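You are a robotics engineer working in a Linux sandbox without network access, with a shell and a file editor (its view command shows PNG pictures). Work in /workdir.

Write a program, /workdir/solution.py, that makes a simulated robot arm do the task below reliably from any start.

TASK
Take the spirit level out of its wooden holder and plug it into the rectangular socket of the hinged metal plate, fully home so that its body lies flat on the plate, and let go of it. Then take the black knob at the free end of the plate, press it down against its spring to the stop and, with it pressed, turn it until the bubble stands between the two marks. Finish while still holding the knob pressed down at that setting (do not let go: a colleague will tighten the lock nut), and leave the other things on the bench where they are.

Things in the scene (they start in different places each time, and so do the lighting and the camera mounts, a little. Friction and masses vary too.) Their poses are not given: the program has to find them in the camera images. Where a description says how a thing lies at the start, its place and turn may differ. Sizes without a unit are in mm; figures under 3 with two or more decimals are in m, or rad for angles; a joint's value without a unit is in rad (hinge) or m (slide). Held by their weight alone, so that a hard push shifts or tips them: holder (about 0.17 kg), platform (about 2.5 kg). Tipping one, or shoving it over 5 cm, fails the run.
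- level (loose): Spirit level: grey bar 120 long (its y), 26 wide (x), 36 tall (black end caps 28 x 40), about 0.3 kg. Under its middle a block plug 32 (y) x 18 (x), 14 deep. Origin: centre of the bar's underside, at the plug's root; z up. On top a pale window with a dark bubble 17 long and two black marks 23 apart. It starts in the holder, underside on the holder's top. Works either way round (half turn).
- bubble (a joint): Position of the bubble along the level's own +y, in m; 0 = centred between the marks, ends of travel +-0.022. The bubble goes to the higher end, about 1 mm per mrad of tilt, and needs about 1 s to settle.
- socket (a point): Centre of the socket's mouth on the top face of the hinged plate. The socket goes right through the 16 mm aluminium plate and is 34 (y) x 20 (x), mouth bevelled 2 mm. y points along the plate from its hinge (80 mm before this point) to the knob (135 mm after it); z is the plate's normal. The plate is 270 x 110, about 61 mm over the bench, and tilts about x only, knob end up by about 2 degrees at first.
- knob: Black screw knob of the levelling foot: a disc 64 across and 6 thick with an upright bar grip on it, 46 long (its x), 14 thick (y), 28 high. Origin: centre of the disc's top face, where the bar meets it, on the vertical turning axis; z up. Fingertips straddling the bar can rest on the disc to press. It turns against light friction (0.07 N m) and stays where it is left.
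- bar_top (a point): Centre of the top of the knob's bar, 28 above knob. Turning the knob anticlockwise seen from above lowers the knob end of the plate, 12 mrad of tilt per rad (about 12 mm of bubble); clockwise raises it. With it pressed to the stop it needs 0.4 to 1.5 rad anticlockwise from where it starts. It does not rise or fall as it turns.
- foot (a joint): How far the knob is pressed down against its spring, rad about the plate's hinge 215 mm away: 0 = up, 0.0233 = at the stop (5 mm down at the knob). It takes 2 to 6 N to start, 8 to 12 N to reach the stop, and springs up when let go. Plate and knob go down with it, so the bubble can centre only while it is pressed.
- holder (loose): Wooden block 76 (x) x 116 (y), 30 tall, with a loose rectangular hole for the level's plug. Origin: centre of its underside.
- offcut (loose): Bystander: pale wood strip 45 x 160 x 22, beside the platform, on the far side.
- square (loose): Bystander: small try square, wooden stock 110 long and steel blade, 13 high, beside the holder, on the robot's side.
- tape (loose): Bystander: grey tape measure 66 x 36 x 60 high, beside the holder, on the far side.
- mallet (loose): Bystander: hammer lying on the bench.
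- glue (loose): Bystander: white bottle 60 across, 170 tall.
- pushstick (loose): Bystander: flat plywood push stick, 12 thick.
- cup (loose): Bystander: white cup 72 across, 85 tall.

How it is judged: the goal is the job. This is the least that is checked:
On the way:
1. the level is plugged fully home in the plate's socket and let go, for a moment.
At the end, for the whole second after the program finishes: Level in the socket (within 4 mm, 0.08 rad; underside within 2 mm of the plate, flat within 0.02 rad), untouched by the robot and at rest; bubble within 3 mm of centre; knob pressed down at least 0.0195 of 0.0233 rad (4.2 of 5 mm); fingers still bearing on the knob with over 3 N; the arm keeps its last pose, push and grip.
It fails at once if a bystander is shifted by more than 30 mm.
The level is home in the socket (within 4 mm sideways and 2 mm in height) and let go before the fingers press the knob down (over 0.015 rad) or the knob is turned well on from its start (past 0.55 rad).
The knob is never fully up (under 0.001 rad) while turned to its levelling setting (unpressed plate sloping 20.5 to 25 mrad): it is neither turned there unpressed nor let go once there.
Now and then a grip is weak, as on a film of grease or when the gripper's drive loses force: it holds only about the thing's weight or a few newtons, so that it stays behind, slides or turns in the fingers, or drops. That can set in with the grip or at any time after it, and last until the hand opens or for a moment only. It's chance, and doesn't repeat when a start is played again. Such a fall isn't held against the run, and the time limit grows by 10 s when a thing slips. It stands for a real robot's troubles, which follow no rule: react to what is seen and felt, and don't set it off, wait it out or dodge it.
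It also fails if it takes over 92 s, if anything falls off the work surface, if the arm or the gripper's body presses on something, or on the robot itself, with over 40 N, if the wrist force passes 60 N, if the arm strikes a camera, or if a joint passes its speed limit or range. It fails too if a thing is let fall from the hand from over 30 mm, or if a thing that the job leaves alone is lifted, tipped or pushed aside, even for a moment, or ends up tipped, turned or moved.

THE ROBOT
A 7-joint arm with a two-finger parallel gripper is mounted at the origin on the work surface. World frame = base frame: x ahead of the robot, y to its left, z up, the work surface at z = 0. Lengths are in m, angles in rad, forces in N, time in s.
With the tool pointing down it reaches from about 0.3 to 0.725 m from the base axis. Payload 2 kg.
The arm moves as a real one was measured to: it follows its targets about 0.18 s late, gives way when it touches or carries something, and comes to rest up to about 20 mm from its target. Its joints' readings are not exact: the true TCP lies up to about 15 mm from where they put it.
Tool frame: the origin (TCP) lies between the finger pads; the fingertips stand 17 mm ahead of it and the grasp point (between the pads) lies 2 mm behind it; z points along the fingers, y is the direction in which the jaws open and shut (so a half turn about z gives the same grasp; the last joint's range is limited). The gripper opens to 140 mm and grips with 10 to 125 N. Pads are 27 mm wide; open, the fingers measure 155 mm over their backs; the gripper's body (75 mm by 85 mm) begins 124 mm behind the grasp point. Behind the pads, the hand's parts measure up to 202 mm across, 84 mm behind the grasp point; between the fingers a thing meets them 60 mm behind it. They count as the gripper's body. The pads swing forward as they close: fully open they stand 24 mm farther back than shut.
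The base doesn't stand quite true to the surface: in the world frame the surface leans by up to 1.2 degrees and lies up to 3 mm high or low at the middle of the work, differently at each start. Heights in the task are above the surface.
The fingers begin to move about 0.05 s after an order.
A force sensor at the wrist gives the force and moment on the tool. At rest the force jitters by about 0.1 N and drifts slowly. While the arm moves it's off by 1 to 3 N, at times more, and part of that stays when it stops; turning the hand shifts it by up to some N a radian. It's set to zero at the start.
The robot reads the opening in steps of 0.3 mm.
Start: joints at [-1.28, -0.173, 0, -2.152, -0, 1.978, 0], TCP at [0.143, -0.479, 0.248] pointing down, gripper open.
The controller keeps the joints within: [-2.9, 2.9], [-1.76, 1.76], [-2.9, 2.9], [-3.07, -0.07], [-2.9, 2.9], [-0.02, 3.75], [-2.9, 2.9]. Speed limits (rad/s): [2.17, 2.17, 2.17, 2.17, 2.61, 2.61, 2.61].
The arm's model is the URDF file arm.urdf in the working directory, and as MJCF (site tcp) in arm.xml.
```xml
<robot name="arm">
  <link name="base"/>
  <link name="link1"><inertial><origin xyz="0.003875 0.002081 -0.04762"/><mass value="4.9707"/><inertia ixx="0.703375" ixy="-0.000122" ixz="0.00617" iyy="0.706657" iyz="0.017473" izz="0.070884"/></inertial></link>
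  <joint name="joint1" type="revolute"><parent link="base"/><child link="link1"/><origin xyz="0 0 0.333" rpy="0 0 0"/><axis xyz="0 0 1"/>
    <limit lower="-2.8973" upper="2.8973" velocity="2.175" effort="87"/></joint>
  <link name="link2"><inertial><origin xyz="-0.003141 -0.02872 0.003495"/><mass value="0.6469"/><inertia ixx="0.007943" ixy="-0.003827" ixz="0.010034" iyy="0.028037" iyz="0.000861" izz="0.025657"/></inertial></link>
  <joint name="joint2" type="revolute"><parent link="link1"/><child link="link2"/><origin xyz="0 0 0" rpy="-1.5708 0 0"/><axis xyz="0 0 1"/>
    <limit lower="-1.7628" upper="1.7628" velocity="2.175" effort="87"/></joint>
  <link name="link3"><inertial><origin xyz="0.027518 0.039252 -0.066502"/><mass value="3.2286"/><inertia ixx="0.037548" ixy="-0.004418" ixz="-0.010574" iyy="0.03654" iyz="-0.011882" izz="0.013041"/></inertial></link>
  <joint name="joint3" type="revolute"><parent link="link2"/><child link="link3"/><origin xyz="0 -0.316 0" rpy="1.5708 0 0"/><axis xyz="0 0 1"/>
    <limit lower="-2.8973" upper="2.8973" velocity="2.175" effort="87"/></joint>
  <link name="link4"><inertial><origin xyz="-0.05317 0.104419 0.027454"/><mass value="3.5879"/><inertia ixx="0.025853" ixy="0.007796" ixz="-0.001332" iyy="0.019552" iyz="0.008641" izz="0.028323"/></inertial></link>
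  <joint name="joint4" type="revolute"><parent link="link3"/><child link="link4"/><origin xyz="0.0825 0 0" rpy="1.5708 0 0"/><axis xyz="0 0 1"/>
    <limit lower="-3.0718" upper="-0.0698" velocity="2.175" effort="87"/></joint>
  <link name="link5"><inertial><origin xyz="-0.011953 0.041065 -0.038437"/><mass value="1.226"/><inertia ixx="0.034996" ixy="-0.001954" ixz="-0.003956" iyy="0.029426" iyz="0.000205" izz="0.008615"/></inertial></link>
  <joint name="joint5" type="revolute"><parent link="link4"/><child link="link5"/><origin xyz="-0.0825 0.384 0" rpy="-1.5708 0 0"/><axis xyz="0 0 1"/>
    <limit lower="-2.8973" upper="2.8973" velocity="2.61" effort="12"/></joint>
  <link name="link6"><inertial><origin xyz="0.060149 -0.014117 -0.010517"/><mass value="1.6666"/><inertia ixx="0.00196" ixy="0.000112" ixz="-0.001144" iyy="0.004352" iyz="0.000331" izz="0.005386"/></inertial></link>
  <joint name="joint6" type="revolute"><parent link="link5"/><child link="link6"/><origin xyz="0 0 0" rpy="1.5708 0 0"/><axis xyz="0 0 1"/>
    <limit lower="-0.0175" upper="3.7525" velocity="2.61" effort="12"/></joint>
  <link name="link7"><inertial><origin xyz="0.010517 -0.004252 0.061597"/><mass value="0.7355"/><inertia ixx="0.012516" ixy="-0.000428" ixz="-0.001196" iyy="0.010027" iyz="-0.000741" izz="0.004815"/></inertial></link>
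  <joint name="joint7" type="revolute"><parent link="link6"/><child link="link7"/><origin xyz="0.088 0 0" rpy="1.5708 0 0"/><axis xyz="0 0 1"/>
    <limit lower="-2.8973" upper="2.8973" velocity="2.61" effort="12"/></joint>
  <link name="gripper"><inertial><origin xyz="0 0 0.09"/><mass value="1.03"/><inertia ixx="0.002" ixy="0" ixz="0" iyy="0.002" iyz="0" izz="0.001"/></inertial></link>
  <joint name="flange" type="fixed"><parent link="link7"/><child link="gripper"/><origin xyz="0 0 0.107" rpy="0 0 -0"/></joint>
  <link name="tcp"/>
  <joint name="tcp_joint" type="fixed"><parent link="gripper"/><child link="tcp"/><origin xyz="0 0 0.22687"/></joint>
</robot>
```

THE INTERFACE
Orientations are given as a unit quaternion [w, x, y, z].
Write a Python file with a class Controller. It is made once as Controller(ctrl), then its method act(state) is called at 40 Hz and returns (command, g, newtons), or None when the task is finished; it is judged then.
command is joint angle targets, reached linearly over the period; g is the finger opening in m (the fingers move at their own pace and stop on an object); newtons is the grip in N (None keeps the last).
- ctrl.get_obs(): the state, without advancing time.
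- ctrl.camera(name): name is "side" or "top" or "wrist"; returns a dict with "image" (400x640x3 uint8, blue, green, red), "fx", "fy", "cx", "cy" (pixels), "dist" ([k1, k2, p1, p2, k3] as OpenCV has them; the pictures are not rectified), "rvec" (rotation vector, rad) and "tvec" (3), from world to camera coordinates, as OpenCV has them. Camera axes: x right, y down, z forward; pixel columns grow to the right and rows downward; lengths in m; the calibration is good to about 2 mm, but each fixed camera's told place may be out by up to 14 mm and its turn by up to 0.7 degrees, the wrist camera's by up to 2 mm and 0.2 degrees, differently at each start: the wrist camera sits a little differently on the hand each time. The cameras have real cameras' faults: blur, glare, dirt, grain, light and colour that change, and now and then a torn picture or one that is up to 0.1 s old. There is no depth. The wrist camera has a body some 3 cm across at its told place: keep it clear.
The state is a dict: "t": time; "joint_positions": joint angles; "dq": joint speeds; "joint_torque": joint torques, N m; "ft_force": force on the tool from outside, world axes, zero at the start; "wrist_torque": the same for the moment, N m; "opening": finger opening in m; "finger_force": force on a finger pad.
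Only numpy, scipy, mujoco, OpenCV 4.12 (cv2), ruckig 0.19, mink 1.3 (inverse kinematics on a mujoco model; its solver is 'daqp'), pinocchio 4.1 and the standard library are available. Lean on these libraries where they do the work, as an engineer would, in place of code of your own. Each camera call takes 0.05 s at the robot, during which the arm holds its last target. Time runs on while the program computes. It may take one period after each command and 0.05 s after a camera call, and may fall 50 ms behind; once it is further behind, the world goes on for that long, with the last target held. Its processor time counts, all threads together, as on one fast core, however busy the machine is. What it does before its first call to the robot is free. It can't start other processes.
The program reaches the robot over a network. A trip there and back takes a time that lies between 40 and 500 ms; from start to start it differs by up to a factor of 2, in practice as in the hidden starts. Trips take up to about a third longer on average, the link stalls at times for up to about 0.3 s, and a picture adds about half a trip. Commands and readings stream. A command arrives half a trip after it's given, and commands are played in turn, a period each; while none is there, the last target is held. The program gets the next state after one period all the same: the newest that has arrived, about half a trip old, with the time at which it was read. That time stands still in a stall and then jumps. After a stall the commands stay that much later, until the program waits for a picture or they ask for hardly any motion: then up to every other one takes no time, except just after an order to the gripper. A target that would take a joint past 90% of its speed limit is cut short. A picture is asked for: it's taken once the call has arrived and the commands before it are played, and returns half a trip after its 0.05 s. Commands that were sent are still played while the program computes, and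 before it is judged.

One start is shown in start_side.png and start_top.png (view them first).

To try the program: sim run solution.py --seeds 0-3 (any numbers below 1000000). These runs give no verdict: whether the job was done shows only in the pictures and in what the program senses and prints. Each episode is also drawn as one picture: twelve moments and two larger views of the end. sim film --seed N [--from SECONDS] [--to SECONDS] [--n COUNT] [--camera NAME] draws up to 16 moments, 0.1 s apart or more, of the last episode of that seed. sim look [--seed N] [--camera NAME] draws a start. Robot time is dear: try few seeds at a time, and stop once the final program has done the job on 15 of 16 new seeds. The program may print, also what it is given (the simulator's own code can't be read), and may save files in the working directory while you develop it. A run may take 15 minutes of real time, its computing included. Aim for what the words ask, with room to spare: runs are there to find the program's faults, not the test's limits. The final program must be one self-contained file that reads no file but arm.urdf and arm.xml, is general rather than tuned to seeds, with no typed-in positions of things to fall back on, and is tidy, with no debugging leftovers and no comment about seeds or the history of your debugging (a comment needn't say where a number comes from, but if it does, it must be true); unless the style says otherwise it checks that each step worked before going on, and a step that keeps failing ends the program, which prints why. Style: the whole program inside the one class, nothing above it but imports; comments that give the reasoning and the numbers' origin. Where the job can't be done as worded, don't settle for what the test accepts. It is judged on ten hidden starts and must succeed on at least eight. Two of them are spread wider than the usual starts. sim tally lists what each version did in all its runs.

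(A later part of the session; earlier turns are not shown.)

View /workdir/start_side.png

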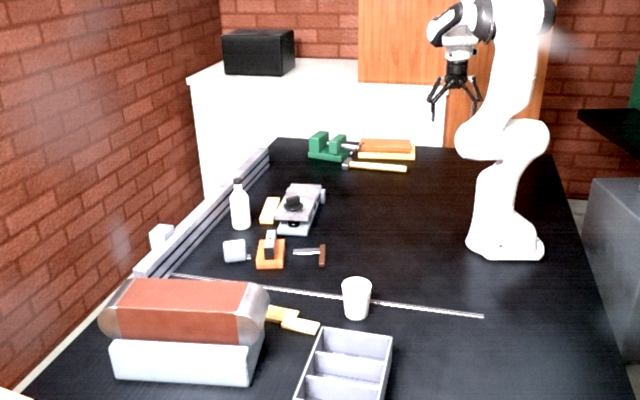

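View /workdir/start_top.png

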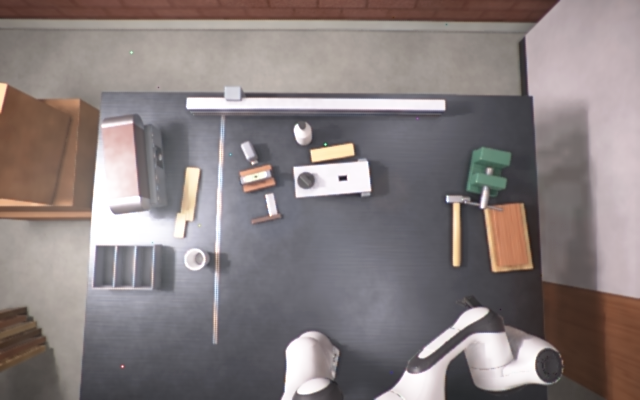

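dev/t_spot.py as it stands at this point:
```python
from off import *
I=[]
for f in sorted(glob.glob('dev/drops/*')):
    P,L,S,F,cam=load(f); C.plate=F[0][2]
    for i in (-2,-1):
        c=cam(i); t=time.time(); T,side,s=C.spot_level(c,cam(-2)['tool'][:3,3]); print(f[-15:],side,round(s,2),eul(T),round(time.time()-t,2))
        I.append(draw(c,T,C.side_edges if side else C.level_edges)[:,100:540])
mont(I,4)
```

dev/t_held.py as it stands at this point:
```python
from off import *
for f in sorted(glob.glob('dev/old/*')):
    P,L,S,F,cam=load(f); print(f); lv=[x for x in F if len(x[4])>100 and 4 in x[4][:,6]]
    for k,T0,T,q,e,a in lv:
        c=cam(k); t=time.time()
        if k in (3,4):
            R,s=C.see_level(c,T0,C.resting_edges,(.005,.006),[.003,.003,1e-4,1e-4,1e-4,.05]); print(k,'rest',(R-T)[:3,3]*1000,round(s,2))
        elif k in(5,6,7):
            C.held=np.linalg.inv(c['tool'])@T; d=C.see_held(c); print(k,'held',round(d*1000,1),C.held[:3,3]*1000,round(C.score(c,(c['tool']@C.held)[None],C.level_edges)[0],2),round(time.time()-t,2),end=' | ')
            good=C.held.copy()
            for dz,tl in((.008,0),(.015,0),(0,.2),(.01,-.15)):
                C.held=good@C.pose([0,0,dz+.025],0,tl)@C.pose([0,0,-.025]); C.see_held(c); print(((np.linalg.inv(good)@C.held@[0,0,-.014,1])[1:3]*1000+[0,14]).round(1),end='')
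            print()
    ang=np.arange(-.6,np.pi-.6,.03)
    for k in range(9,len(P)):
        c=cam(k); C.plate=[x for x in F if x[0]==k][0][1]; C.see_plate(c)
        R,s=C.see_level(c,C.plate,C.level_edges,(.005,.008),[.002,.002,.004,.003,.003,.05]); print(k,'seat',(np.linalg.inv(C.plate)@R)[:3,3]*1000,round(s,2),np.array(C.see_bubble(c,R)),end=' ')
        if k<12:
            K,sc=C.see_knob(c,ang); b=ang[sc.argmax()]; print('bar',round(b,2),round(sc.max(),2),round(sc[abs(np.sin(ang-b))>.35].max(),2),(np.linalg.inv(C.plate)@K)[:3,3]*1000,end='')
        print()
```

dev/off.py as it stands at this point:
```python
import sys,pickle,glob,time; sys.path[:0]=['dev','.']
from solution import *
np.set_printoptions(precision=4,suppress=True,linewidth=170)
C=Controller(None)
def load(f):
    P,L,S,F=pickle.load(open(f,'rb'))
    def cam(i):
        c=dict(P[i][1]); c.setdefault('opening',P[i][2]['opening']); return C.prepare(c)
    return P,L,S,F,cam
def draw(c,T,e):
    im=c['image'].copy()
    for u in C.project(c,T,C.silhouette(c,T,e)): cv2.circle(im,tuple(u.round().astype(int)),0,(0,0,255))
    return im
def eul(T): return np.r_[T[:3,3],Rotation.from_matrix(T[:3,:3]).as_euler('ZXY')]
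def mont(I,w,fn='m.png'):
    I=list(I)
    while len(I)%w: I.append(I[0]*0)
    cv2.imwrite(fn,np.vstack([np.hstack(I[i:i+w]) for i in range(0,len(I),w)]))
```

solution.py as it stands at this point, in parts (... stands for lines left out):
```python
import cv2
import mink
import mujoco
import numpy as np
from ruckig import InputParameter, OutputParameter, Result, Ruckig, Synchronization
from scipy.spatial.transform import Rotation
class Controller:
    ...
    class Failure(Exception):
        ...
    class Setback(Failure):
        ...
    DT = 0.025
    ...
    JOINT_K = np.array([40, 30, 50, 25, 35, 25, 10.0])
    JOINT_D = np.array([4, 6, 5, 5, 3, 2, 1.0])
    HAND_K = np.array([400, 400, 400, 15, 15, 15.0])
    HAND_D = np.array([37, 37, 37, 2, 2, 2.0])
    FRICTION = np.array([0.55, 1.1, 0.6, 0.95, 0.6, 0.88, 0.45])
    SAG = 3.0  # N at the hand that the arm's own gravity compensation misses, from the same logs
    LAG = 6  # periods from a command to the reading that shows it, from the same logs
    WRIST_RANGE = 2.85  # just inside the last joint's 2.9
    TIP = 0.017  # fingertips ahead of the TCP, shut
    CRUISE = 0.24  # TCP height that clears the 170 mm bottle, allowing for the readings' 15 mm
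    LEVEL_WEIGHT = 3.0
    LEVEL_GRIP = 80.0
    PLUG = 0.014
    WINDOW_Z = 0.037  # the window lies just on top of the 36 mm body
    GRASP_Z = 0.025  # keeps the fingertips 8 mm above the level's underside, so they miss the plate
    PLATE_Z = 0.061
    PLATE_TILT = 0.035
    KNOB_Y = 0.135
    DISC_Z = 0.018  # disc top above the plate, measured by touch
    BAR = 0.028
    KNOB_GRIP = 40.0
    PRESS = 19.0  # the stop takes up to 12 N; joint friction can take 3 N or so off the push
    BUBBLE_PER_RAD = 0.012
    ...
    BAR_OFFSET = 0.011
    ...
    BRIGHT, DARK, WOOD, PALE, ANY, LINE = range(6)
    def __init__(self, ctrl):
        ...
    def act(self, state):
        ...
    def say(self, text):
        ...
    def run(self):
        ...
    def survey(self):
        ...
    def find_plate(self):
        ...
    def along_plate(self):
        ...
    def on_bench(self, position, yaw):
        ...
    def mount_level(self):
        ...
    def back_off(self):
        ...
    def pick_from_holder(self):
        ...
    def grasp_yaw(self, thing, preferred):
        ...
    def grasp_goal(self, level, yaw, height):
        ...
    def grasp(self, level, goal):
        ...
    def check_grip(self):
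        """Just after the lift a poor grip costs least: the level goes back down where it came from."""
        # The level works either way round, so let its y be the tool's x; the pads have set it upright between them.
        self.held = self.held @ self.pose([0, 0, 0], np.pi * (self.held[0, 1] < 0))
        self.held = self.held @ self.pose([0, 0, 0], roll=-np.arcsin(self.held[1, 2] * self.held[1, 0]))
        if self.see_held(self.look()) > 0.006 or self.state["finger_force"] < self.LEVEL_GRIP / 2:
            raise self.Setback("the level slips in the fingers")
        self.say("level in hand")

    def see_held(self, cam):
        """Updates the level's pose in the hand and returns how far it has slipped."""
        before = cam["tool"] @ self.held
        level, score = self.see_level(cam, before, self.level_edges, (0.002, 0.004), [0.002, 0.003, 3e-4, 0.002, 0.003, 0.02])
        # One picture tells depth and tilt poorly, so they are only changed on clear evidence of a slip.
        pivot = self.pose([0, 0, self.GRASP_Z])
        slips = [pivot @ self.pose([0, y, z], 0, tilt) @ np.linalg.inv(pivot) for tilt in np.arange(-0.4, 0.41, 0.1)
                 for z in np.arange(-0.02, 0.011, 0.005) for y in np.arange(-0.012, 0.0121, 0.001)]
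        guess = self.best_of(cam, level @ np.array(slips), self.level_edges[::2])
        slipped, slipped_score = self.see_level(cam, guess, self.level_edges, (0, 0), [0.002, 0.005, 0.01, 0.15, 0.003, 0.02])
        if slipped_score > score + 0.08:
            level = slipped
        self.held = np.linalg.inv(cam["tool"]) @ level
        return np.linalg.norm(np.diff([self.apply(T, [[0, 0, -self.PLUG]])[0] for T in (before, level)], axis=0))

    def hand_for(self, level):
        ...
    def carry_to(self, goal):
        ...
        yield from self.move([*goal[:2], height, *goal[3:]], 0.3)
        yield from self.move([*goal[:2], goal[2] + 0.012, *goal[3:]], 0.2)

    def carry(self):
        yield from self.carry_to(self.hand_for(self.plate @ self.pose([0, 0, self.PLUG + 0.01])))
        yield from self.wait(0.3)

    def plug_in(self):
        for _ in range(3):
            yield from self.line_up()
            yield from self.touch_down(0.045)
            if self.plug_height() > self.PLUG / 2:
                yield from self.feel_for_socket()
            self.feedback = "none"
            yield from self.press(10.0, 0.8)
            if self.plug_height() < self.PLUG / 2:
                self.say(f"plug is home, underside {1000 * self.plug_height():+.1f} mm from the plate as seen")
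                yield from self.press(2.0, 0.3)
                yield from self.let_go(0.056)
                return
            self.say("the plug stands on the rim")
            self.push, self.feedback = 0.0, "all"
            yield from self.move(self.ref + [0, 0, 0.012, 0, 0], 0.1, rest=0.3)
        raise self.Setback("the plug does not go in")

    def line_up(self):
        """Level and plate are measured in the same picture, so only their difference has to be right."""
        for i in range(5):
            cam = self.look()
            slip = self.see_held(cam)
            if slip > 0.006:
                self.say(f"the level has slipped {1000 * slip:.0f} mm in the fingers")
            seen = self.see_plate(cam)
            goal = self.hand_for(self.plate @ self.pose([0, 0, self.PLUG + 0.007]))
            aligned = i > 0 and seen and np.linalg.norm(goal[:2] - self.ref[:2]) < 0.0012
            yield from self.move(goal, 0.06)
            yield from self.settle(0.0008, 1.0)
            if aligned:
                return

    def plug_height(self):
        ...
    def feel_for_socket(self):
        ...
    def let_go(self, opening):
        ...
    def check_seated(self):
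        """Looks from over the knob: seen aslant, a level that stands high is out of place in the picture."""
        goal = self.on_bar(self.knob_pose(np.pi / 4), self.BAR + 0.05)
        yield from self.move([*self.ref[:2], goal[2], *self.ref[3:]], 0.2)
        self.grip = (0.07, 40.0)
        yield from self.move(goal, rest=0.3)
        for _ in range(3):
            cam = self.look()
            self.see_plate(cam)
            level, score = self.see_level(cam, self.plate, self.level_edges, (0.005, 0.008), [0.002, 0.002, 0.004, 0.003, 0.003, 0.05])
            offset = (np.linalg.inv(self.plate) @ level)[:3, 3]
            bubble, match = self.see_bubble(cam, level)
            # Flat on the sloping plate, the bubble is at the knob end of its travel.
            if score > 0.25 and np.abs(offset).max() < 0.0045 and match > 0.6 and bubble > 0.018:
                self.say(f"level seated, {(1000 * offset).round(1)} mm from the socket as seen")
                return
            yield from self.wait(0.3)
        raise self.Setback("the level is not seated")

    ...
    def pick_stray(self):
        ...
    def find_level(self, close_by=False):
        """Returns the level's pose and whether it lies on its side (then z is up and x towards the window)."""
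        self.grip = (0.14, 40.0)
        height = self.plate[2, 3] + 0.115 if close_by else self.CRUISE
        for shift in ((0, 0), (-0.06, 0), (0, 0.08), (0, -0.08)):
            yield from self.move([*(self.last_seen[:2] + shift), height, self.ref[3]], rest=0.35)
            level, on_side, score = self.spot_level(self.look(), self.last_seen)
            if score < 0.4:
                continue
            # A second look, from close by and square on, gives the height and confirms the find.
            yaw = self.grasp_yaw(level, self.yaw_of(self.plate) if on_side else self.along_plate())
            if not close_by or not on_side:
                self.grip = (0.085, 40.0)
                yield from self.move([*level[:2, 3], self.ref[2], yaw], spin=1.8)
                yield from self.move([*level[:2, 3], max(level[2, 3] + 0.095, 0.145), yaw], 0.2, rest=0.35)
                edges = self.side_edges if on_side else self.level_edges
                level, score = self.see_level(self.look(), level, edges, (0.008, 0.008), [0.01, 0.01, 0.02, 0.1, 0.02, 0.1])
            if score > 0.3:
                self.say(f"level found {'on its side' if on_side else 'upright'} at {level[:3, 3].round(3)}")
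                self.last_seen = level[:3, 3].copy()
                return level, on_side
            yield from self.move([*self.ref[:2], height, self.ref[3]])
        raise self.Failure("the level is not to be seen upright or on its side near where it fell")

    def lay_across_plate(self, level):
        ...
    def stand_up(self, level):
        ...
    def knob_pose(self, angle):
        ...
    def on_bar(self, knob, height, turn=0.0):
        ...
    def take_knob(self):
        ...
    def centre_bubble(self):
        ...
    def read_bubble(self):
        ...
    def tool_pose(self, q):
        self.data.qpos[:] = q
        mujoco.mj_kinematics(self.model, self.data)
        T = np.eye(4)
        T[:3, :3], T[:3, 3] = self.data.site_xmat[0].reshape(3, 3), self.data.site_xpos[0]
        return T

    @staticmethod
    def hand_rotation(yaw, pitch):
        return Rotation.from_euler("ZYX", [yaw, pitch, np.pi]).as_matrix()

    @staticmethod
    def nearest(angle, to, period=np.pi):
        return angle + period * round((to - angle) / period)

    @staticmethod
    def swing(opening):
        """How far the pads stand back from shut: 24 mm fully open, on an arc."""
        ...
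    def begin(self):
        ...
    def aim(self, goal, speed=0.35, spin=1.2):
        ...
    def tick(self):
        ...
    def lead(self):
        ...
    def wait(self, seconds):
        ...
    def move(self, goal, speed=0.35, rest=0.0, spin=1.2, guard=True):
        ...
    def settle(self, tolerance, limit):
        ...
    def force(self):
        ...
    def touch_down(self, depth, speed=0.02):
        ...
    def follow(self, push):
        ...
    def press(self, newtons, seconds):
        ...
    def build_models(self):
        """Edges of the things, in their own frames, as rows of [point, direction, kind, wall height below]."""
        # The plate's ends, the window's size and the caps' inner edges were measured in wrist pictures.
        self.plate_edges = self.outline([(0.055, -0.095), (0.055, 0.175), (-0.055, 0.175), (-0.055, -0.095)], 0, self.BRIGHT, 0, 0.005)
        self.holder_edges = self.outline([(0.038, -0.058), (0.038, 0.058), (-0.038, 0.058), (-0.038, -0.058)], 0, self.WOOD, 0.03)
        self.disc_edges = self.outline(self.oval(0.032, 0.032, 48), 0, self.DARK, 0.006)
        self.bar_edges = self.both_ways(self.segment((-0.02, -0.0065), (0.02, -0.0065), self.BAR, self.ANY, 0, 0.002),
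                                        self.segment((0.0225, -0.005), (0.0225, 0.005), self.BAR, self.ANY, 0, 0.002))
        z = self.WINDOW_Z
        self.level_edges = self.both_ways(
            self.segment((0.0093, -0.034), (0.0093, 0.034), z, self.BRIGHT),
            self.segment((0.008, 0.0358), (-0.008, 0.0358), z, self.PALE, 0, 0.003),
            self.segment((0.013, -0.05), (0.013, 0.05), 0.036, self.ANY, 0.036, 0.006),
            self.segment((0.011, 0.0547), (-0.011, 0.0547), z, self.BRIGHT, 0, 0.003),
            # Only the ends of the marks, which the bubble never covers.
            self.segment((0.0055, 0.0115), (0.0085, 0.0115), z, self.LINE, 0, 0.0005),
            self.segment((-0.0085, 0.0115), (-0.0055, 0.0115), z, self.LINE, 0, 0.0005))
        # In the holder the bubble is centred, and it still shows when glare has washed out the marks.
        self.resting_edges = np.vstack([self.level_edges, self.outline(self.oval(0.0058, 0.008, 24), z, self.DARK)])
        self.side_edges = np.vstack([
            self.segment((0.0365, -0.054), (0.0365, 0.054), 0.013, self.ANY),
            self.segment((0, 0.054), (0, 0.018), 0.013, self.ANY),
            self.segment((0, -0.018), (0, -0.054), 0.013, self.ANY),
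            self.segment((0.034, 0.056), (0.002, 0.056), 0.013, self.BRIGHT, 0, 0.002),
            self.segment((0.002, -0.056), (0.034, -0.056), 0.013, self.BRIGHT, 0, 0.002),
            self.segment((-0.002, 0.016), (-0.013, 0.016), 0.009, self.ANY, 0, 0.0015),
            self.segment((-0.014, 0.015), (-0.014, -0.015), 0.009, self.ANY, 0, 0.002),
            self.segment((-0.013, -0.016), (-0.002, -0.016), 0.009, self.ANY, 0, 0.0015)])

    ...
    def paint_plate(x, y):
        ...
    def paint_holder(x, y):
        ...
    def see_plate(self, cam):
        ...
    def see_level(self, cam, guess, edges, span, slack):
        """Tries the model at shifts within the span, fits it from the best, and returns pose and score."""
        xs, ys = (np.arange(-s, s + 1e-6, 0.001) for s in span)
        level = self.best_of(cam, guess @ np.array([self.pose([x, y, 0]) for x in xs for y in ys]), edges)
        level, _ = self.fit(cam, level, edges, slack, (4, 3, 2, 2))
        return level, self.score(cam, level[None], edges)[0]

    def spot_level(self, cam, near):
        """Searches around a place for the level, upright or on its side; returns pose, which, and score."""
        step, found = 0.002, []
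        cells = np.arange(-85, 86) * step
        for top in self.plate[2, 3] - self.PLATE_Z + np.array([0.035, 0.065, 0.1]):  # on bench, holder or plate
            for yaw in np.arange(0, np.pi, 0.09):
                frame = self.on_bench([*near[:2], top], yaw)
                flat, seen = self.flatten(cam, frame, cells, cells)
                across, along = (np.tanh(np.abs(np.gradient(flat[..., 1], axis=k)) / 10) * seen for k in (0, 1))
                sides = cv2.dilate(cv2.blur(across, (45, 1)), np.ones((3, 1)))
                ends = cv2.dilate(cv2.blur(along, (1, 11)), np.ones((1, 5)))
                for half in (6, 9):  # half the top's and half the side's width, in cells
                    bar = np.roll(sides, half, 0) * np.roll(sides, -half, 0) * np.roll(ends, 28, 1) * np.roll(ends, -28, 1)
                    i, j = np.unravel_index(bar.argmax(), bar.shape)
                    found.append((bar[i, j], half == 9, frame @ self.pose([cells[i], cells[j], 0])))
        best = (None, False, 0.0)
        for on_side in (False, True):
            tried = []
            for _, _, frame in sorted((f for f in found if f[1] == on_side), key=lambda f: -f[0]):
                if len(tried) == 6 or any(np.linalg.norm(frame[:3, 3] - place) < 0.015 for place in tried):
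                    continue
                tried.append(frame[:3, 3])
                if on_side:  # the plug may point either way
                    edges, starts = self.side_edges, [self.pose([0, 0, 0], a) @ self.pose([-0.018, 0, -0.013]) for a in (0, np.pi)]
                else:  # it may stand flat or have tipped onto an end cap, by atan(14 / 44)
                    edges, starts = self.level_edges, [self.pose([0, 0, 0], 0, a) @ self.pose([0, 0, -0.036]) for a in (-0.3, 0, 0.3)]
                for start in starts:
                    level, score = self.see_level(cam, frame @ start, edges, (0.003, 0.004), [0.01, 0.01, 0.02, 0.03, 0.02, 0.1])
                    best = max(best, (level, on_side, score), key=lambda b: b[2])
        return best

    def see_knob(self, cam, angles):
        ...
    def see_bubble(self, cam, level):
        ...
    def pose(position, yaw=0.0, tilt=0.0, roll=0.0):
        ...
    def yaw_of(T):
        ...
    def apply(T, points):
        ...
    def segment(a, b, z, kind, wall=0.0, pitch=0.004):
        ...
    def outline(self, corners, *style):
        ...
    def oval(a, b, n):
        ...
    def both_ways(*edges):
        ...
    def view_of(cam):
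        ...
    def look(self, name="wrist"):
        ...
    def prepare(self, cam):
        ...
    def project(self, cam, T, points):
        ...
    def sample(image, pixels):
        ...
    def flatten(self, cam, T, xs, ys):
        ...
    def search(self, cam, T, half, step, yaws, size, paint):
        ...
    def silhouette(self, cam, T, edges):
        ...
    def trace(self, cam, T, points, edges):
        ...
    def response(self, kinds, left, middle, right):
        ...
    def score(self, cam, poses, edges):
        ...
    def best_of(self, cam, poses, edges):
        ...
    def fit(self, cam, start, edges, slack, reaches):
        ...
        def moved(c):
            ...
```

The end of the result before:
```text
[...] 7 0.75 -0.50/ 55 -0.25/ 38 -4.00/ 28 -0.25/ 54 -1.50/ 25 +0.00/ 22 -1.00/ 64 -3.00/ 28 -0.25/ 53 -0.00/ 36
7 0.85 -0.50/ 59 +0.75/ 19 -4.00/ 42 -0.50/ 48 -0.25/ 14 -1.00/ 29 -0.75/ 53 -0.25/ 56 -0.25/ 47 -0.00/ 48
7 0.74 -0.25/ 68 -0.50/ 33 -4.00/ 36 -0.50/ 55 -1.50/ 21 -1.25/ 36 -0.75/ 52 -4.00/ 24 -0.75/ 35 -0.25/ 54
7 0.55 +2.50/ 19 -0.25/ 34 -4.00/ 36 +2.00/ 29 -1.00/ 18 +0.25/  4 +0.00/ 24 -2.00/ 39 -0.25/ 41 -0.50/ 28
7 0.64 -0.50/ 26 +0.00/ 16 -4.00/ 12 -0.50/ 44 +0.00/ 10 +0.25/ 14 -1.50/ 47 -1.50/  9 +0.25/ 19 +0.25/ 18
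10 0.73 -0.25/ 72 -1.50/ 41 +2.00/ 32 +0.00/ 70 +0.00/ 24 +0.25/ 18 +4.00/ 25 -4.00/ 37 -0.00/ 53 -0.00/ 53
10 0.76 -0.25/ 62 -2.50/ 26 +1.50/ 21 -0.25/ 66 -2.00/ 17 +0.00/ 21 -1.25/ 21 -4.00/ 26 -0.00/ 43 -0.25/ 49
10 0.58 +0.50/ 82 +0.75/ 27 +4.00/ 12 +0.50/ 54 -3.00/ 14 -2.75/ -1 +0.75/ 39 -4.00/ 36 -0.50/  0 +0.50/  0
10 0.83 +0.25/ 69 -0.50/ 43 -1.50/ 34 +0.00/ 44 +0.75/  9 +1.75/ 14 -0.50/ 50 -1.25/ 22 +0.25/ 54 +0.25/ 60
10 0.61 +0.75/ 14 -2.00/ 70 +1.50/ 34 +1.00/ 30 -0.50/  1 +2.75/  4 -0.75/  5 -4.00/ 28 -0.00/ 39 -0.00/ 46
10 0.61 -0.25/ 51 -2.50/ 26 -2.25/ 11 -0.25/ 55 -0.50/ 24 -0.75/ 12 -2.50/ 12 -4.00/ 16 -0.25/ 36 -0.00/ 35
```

```bash
cd /workdir; python3 - <<'E'
s=open('solution.py').read()
def rep(a,b):
    global s
    assert s.count(a)==1,(s.count(a),a); s=s.replace(a,b)
rep("""            self.segment((0.013, -0.05), (0.013, 0.05), 0.036, self.ANY, 0.036, 0.006),
            self.segment((0.011, 0.0547), (-0.011, 0.0547), z, self.BRIGHT, 0, 0.003),
""","""            self.segment((0.0125, -0.05), (0.0125, 0.05), 0.036, self.ANY, 0.036, 0.008),
            self.segment((-0.011, 0.055), (0.011, 0.055), 0.04, self.DARK, 0.006, 0.003),
""")
a=s.index("        pivot = self.pose([0, 0, self.GRASP_Z])"); b=s.index("        self.held = np.linalg.inv(cam[\"tool\"]) @ level\n        return np")
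s=s[:a]+'''        score += 0.06
        for tilt in np.arange(-0.36, 0.37, 0.09):
            turned = level @ self.pose([0, 0, self.GRASP_Z], 0, tilt) @ self.pose([0, 0, -self.GRASP_Z])
            slid = np.array([self.pose([0, y, z]) for z in np.arange(-0.02, 0.011, 0.003) for y in np.arange(-0.016, 0.0161, 0.001)])
            guess = self.best_of(cam, turned @ slid, self.level_edges[::2])
            slipped, slipped_score = self.see_level(cam, guess, self.level_edges, (0, 0), [0.002, 0.005, 0.005, 0.06, 0.003, 0.02])
            if slipped_score > score:
                best, score = slipped, slipped_score
'''+s[b:]
rep('''        level, score = self.see_level(cam, before, self.level_edges, (0.002, 0.004), [0.002, 0.003, 3e-4, 0.002, 0.003, 0.02])
''','''        level, score = self.see_level(cam, before, self.level_edges, (0.002, 0.004), [0.002, 0.003, 3e-4, 0.002, 0.003, 0.02])
        best = level
''')
rep('''@ level
        return np.linalg.norm(np.diff([self.apply(T, [[0, 0, -self.PLUG]])[0] for T in (before, level)], axis=0))''','''@ best
        return np.linalg.norm((best - before) @ [0, 0, -self.PLUG, 1])''')
# side model by parts
a=s.index("        self.side_edges = np.vstack(["); b=s.index("    @staticmethod\n    def paint_plate")
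s=s[:a]+'''        # On its side, with z up and x towards the window: the body's four edges and the plug's two flanks and end.
        self.side_parts = [
            self.segment((0.0365, -0.054), (0.0365, 0.054), 0.013, self.ANY),
            np.vstack([self.segment((0, 0.054), (0, 0.018), 0.013, self.ANY), self.segment((0, -0.018), (0, -0.054), 0.013, self.ANY)]),
            self.segment((0.034, 0.0555), (0.002, 0.0555), 0.013, self.BRIGHT, 0, 0.002),
            self.segment((0.002, -0.0555), (0.034, -0.0555), 0.013, self.BRIGHT, 0, 0.002),
            np.vstack([self.segment((-0.002, 0.016), (-0.013, 0.016), 0.009, self.ANY, 0, 0.0015),
                       self.segment((-0.013, -0.016), (-0.002, -0.016), 0.009, self.ANY, 0, 0.0015)]),
            self.segment((-0.014, 0.015), (-0.014, -0.015), 0.009, self.ANY, 0, 0.002)]
        self.side_edges = np.vstack(self.side_parts)

'''+s[b:]
rep('''                if on_side:  # the plug may point either way
                    edges, starts = self.side_edges, [self''','''                if on_side:  # the plug may point either way
                    starts = [self''')
rep("edges, starts = self.level_edges, [self","starts = [self")
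rep("level, score = self.see_level(cam, frame @ start, edges, (0.003, 0.004), [0.01, 0.01, 0.02, 0.03, 0.02, 0.1])","level, score = self.see_stray(cam, frame @ start, on_side, 0.004)")
rep('''                edges = self.side_edges if on_side else self.level_edges
                level, score = self.see_level(self.look(), level, edges, (0.008, 0.008), [0.01, 0.01, 0.02, 0.1, 0.02, 0.1])
''','''                level, score = self.see_stray(self.look(), level, on_side, 0.008)
''')
rep('''    def spot_level(''','''    def see_stray(self, cam, guess, on_side, span):
        """Like see_level, for a level at an unknown height."""
        edges = self.side_edges if on_side else self.level_edges
        level, score = self.see_level(cam, guess, edges, (span, span), [0.01, 0.01, 0.02, 0.03, 0.02, 0.1])
        if on_side:  # a plain grey bar is easily mimicked by the holder or the plate's end, but not in all its parts
            score *= np.sqrt(max(0, min(self.score(cam, level[None], part)[0] for part in self.side_parts)))
        return level, score

    def spot_level(''')
open('solution.py','w').write(s)
E
python3 dev/t_spot.py;  python3 dev/t_held.py | grep -v '^1[0-3]'
```

```text
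_16471_2092.pkl True 0.93 [ 0.5891  0.157   0.0291  0.8076 -0.0309  0.0046] 0.49
_16471_2092.pkl True 0.93 [ 0.5886  0.1583  0.0295  0.8078 -0.029   0.0042] 0.49
_16464_2174.pkl False 0.91 [ 0.6477 -0.0328  0.0192  2.8491 -0.0091 -0.0003] 0.47
_16464_2174.pkl False 0.95 [ 0.6479 -0.0337  0.0272  2.854   0.0078  0.0062] 0.51
_16466_2179.pkl False 0.55 [ 0.5494  0.1496  0.0143  2.9961 -0.3075  0.0278] 0.42
_16466_2179.pkl False 0.55 [ 0.5551  0.1429 -0.0064  2.9956  0.0087  0.0359] 0.47
_16468_2181.pkl False 0.39 [ 0.4703 -0.1076  0.0508  1.4364  0.3045  0.0091] 0.46
_16468_2181.pkl False 0.41 [ 0.5164 -0.1452  0.0439  0.0294  0.2899  0.0204] 0.46
_18003_2193.pkl False 0.93 [ 0.4754 -0.1291  0.0157  0.2076  0.0097 -0.0049] 0.45
_18003_2193.pkl False 0.92 [ 0.4754 -0.1284  0.0171  0.2109  0.0121 -0.0004] 0.39
_18059_2103.pkl True 0.53 [0.4631 0.1226 0.0864 3.0302 0.0088 0.0015] 0.46
_18059_2103.pkl True 0.85 [0.4627 0.1226 0.0926 3.0247 0.0193 0.0036] 0.42
_18056_2182.pkl True 0.99 [ 0.4529 -0.0371  0.026  -2.3054  0.0234  0.0124] 0.42
_18056_2182.pkl True 1.0 [ 0.4515 -0.0363  0.0269 -2.2961  0.01    0.0138] 0.44
_18374_2208.pkl True 0.45 [ 0.5602 -0.147   0.0905  0.1019 -0.0325 -0.0017] 0.46
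_18374_2208.pkl False 0.49 [ 0.568  -0.026   0.0469  0.1364 -0.0244  0.0002] 0.46
dev/old/22171_8953_4024.pkl
3 rest [-1.3587 -0.4891 -0.2446] 0.78
4 rest [-1.0341 -0.3817 -0.0212] 0.85
5 held 1.3 [ 0.5035 -0.6532 25.4558] 0.74 0.1 | [ 3.3 -2.1][-3.4  3.7][-2.8  3.2][-2.5  2.7]
6 held 0.8 [ 0.1524 -0.8866 25.3627] 0.77 0.09 | [2.3 0.3][-14.3  16.2][ 2.7 -0.2][ 3.9 -1.7]
7 held 0.8 [-0.0556 -0.483  25.2387] 0.79 0.09 | [-2.3  2.7][-6.7  6.2][ 3.1 -0.2][-6.2  6.3]
9 seat [-2.2914  0.1078  0.9715] 0.85 [0.022  0.9706] bar 0.57 0.77 0.48 [ -0.0786 135.9873  17.9486]
dev/old/22275_10205_3922.pkl
3 rest [ 0.0858 -0.064  -0.0908] 0.66
4 rest [-0.0814  0.2229 -0.0033] 0.66
5 held 0.2 [-0.1921 -1.4903 26.2433] 0.66 0.09 | [ 3.6 -2.7][ 3.9 -3.1][ 2.8 -1.7][ 2.8 -1.7]
6 held 0.0 [-0.2616 -1.3546 26.3295] 0.77 0.09 | [-1.1 -0.1][-4.2  3.1][-2.9  1.8][-2.9  1.9]
7 held 0.0 [-0.3044 -1.383  26.3842] 0.77 0.1 | [-1.3 -0.4][-4.1  3. ][-4.3  3.5][ 1.7 -2.2]
9 seat [ 0.2831 -1.1515 -1.4215] 0.84 [0.0218 0.9553] bar 0.75 0.68 0.43 [  0.4503 135.6418  17.9511]
dev/old/22275_10214_3838.pkl
3 rest [ 0.1363 -0.0941  0.2093] 0.92
4 rest [-0.3265  0.046  -0.0041] 0.89
5 held 0.5 [-0.1045 -0.7973 26.4253] 0.8 0.09 | [-5.   5.4][-5.6  6. ][-3.6  4. ][-2.8  3.4]
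6 held 0.1 [-0.1744 -1.1629 26.5139] 0.8 0.1 | [-4.1  3.7][-5.2  5.2][-3.5  3. ][-3.7  3.2]
7 held 0.1 [-0.2435 -0.5315 26.5992] 0.86 0.09 | [-3.9  3.5][-3.7  3.2][-3.6  3.1][-3.   2.2]
9 seat [1.0414 7.2771 3.3432] 0.6 [-0.024   0.9532] bar 0.84 0.62 0.4 [ -0.1112 135.4829  17.9842]
dev/old/22276_10208_3924.pkl
3 rest [ 0.2654 -0.1114  0.2591] 0.91
4 rest [-1.0666  1.3492 -0.0045] 0.92
5 held 0.6 [ 1.6648 -1.2966 26.3308] 0.81 0.09 | [ 1.5 -2.5][-0.6 -0.1][ 1.5 -2.4][-2.7  2.5]
6 held 0.1 [ 1.824  -1.6863 26.3759] 0.8 0.09 | [-0.8  0.2][-1.8  0.8][ 0.1 -0.6][ 0.8 -1.7]
7 held 0.1 [ 1.6399 -1.3192 26.4473] 0.8 0.1 | [-3.6  2.2][-4.4  3.3][-2.6  1.3][-1.6 -0. ]
9 seat [-1.1206  0.7305  2.4207] 0.85 [0.0218 0.9299] bar 0.87 0.65 0.42 [ -0.4659 135.8062  17.9879]
dev/old/22277_10204_3994.pkl
3 rest [ 3.5675 -1.666   0.3846] 0.23
4 rest [3.4945 3.5279 0.0048] 0.22
5 held 3.2 [ 4.1219 -1.663  26.3524] 0.42 0.09 | [-4.6  3.6][-9.4 10.3][-3.9  2.6][-15.2  15.6]
6 held 0.9 [ 3.8755 -1.7955 26.3514] 0.65 0.09 | [-0.4 -1.4][ 1.7 -3.1][-1.7  0.2][ 4.4 -4.4]
7 held 0.6 [ 4.3173 -1.2474 26.3333] 0.65 0.1 | [ 3.5 -3.3][-10.3  12.4][-1.6  0.5][-1.7  0.5]
9 seat [0.0189 0.1542 1.1744] 0.72 [0.0218 0.9199] bar 0.69 0.78 0.51 [  0.4325 135.7984  17.9457]
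dev/old/22346_13062_3753.pkl
3 rest [-0.0938  0.2836  0.5164] 0.84
4 rest [0.0336 0.1256 0.0053] 0.83
5 held 0.3 [-0.8309 -0.0503 25.7992] 0.74 0.1 | [-1.8 -0.4][-2.7 -1.6][-1.3  0.2][-0.7  1.1]
6 held 0.6 [-0.5798 -0.0017 25.8341] 0.55 0.1 | [-0.6 -0.1][-8.2 10. ][ 0. -1.][ 0.2 -1.2]
7 held 0.7 [-0.6767 -0.1715 25.8062] 0.69 0.11 | [ 3.3 -1.8][ 3.8 -2.3][ 1.6 -1.3][ 2.  -1.6]
9 seat [-0.6297 -0.2421 -0.756 ] 0.64 [0.022  0.9833] bar 0.9 0.53 0.33 [  0.3381 135.8348  17.9523]
```

```bash
cd /workdir; python3 - <<'E'
s=open('solution.py').read()
def rep(a,b):
    global s
    assert s.count(a)==1,(s.count(a),a); s=s.replace(a,b)
rep('''        if on_side:  # a plain grey bar is easily mimicked by the holder or the plate's end, but not in all its parts
            score *= np.sqrt(max(0, min(self.score(cam, level[None], part)[0] for part in self.side_parts)))
        return level, score
''','''        # The holder or the plate's end can mimic a bar, but not all of its parts, nor its bubble.
        if on_side:
            return level, score * np.sqrt(max(0, min(self.score(cam, level[None], part)[0] for part in self.side_parts)))
        return level, score * (score > 0.2 and self.see_bubble(cam, level)[1] > 0.75)
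''')
a=s.index("    def plug_in(self):"); b=s.index("    def line_up")
s=s[:a]+'''    def plug_in(self):
        """If the plug will not go in, the level is not where it is thought to be in the fingers.

        It is then let go all the same, resting on the plate, to be checked and taken afresh.
        """
        yield from self.line_up()
        yield from self.touch_down(0.045)
        if self.plug_height() > self.PLUG / 2:
            yield from self.feel_for_socket()
        self.feedback = "none"
        yield from self.press(10.0, 0.8)
        self.say(f"level pushed down to {1000 * self.plug_height():+.1f} mm from the plate")
        yield from self.press(2.0, 0.3)
        yield from self.let_go(0.056)

'''+s[b:]
rep('''        # The level works either way round, so let its y be the tool's x; the pads have set it upright between them.
''','''        # The level works either way round, so let its y be the tool's x. The pads have centred it and set it upright.
''')
rep('''self.held[1, 2] * self.held[1, 0]))
''','''self.held[1, 2] * self.held[1, 0]))
        self.held[1, 3] = 0
''')
rep("[0.002, 0.002, 0.004, 0.003, 0.003, 0.05])","[0.002, 0.002, 0.002, 0.003, 0.003, 0.05])")
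rep("if score < 0.4:","if score < 0.35:")
rep("self.level_edges, (0.002, 0.004), [0.002, 0.003, 3e-4","self.level_edges, (0.003, 0.005), [0.002, 0.003, 3e-4")
open('solution.py','w').write(s)
E
python3 dev/t_spot.py
cat > dev/t4.py <<'E'
from off import *
P,L,S,F,cam=load(glob.glob('dev/old/*10204*')[0]); I=[]
for k in (3,4):
    c=cam(k); T0=[x for x in F if x[0]==k][-1][1]; R,s=C.see_level(c,T0,C.resting_edges,(.005,.006),[.003,.003,1e-4,1e-4,1e-4,.05]); print(eul(T0),eul(R),s)
    I+=[cv2.resize(i[130:380,270:400],None,fx=3.5,fy=3.5,interpolation=cv2.INTER_NEAREST) for i in (c['image'],draw(c,R,C.resting_edges))]
mont(I,4)
E
python3 dev/t4.py
```

View /workdir/m.png

```text
_16471_2092.pkl True 0.93 [ 0.5891  0.157   0.0291  0.8076 -0.0309  0.0046] 0.96
_16471_2092.pkl True 0.93 [ 0.5886  0.1583  0.0295  0.8078 -0.029   0.0042] 0.97
_16464_2174.pkl False 0.91 [ 0.6477 -0.0328  0.0192  2.8491 -0.0091 -0.0003] 0.91
_16464_2174.pkl False 0.95 [ 0.6479 -0.0337  0.0272  2.854   0.0078  0.0062] 1.04
_16466_2179.pkl True 0.35 [ 0.5104  0.2437  0.0916 -0.0465 -0.0197 -0.021 ] 1.17
_16466_2179.pkl True 0.29 [ 0.4535  0.2361  0.0956  0.0634 -0.015  -0.0189] 1.17
_16468_2181.pkl True 0.19 [ 0.4741 -0.132   0.0588  1.4387  0.0055  0.0092] 0.73
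_16468_2181.pkl True 0.17 [ 0.475  -0.1314  0.0601  1.4392  0.005   0.0088] 0.93
_18003_2193.pkl False 0.93 [ 0.4754 -0.1291  0.0157  0.2076  0.0097 -0.0049] 1.12
_18003_2193.pkl False 0.92 [ 0.4754 -0.1284  0.0171  0.2109  0.0121 -0.0004] 0.99
_18059_2103.pkl True 0.53 [0.4631 0.1226 0.0864 3.0302 0.0088 0.0015] 0.82
_18059_2103.pkl True 0.85 [0.4627 0.1226 0.0926 3.0247 0.0193 0.0036] 0.92
_18056_2182.pkl True 0.99 [ 0.4529 -0.0371  0.026  -2.3054  0.0234  0.0124] 0.69
_18056_2182.pkl True 1.0 [ 0.4515 -0.0363  0.0269 -2.2961  0.01    0.0138] 0.7
_18374_2208.pkl True 0.45 [ 0.5602 -0.147   0.0905  0.1019 -0.0325 -0.0017] 0.92
_18374_2208.pkl True 0.24 [ 0.5588 -0.1461  0.0907  0.1005 -0.0317 -0.0071] 0.72
[ 0.5206 -0.1364  0.0508 -0.0601 -0.     -0.    ] [ 0.524  -0.1395  0.0508 -0.0345 -0.     -0.    ] 0.22559450589693508
[ 0.5204 -0.1378  0.0407 -0.0348 -0.     -0.    ] [ 0.524  -0.1336  0.0407 -0.0343  0.      0.    ] 0.21827608255239633
```

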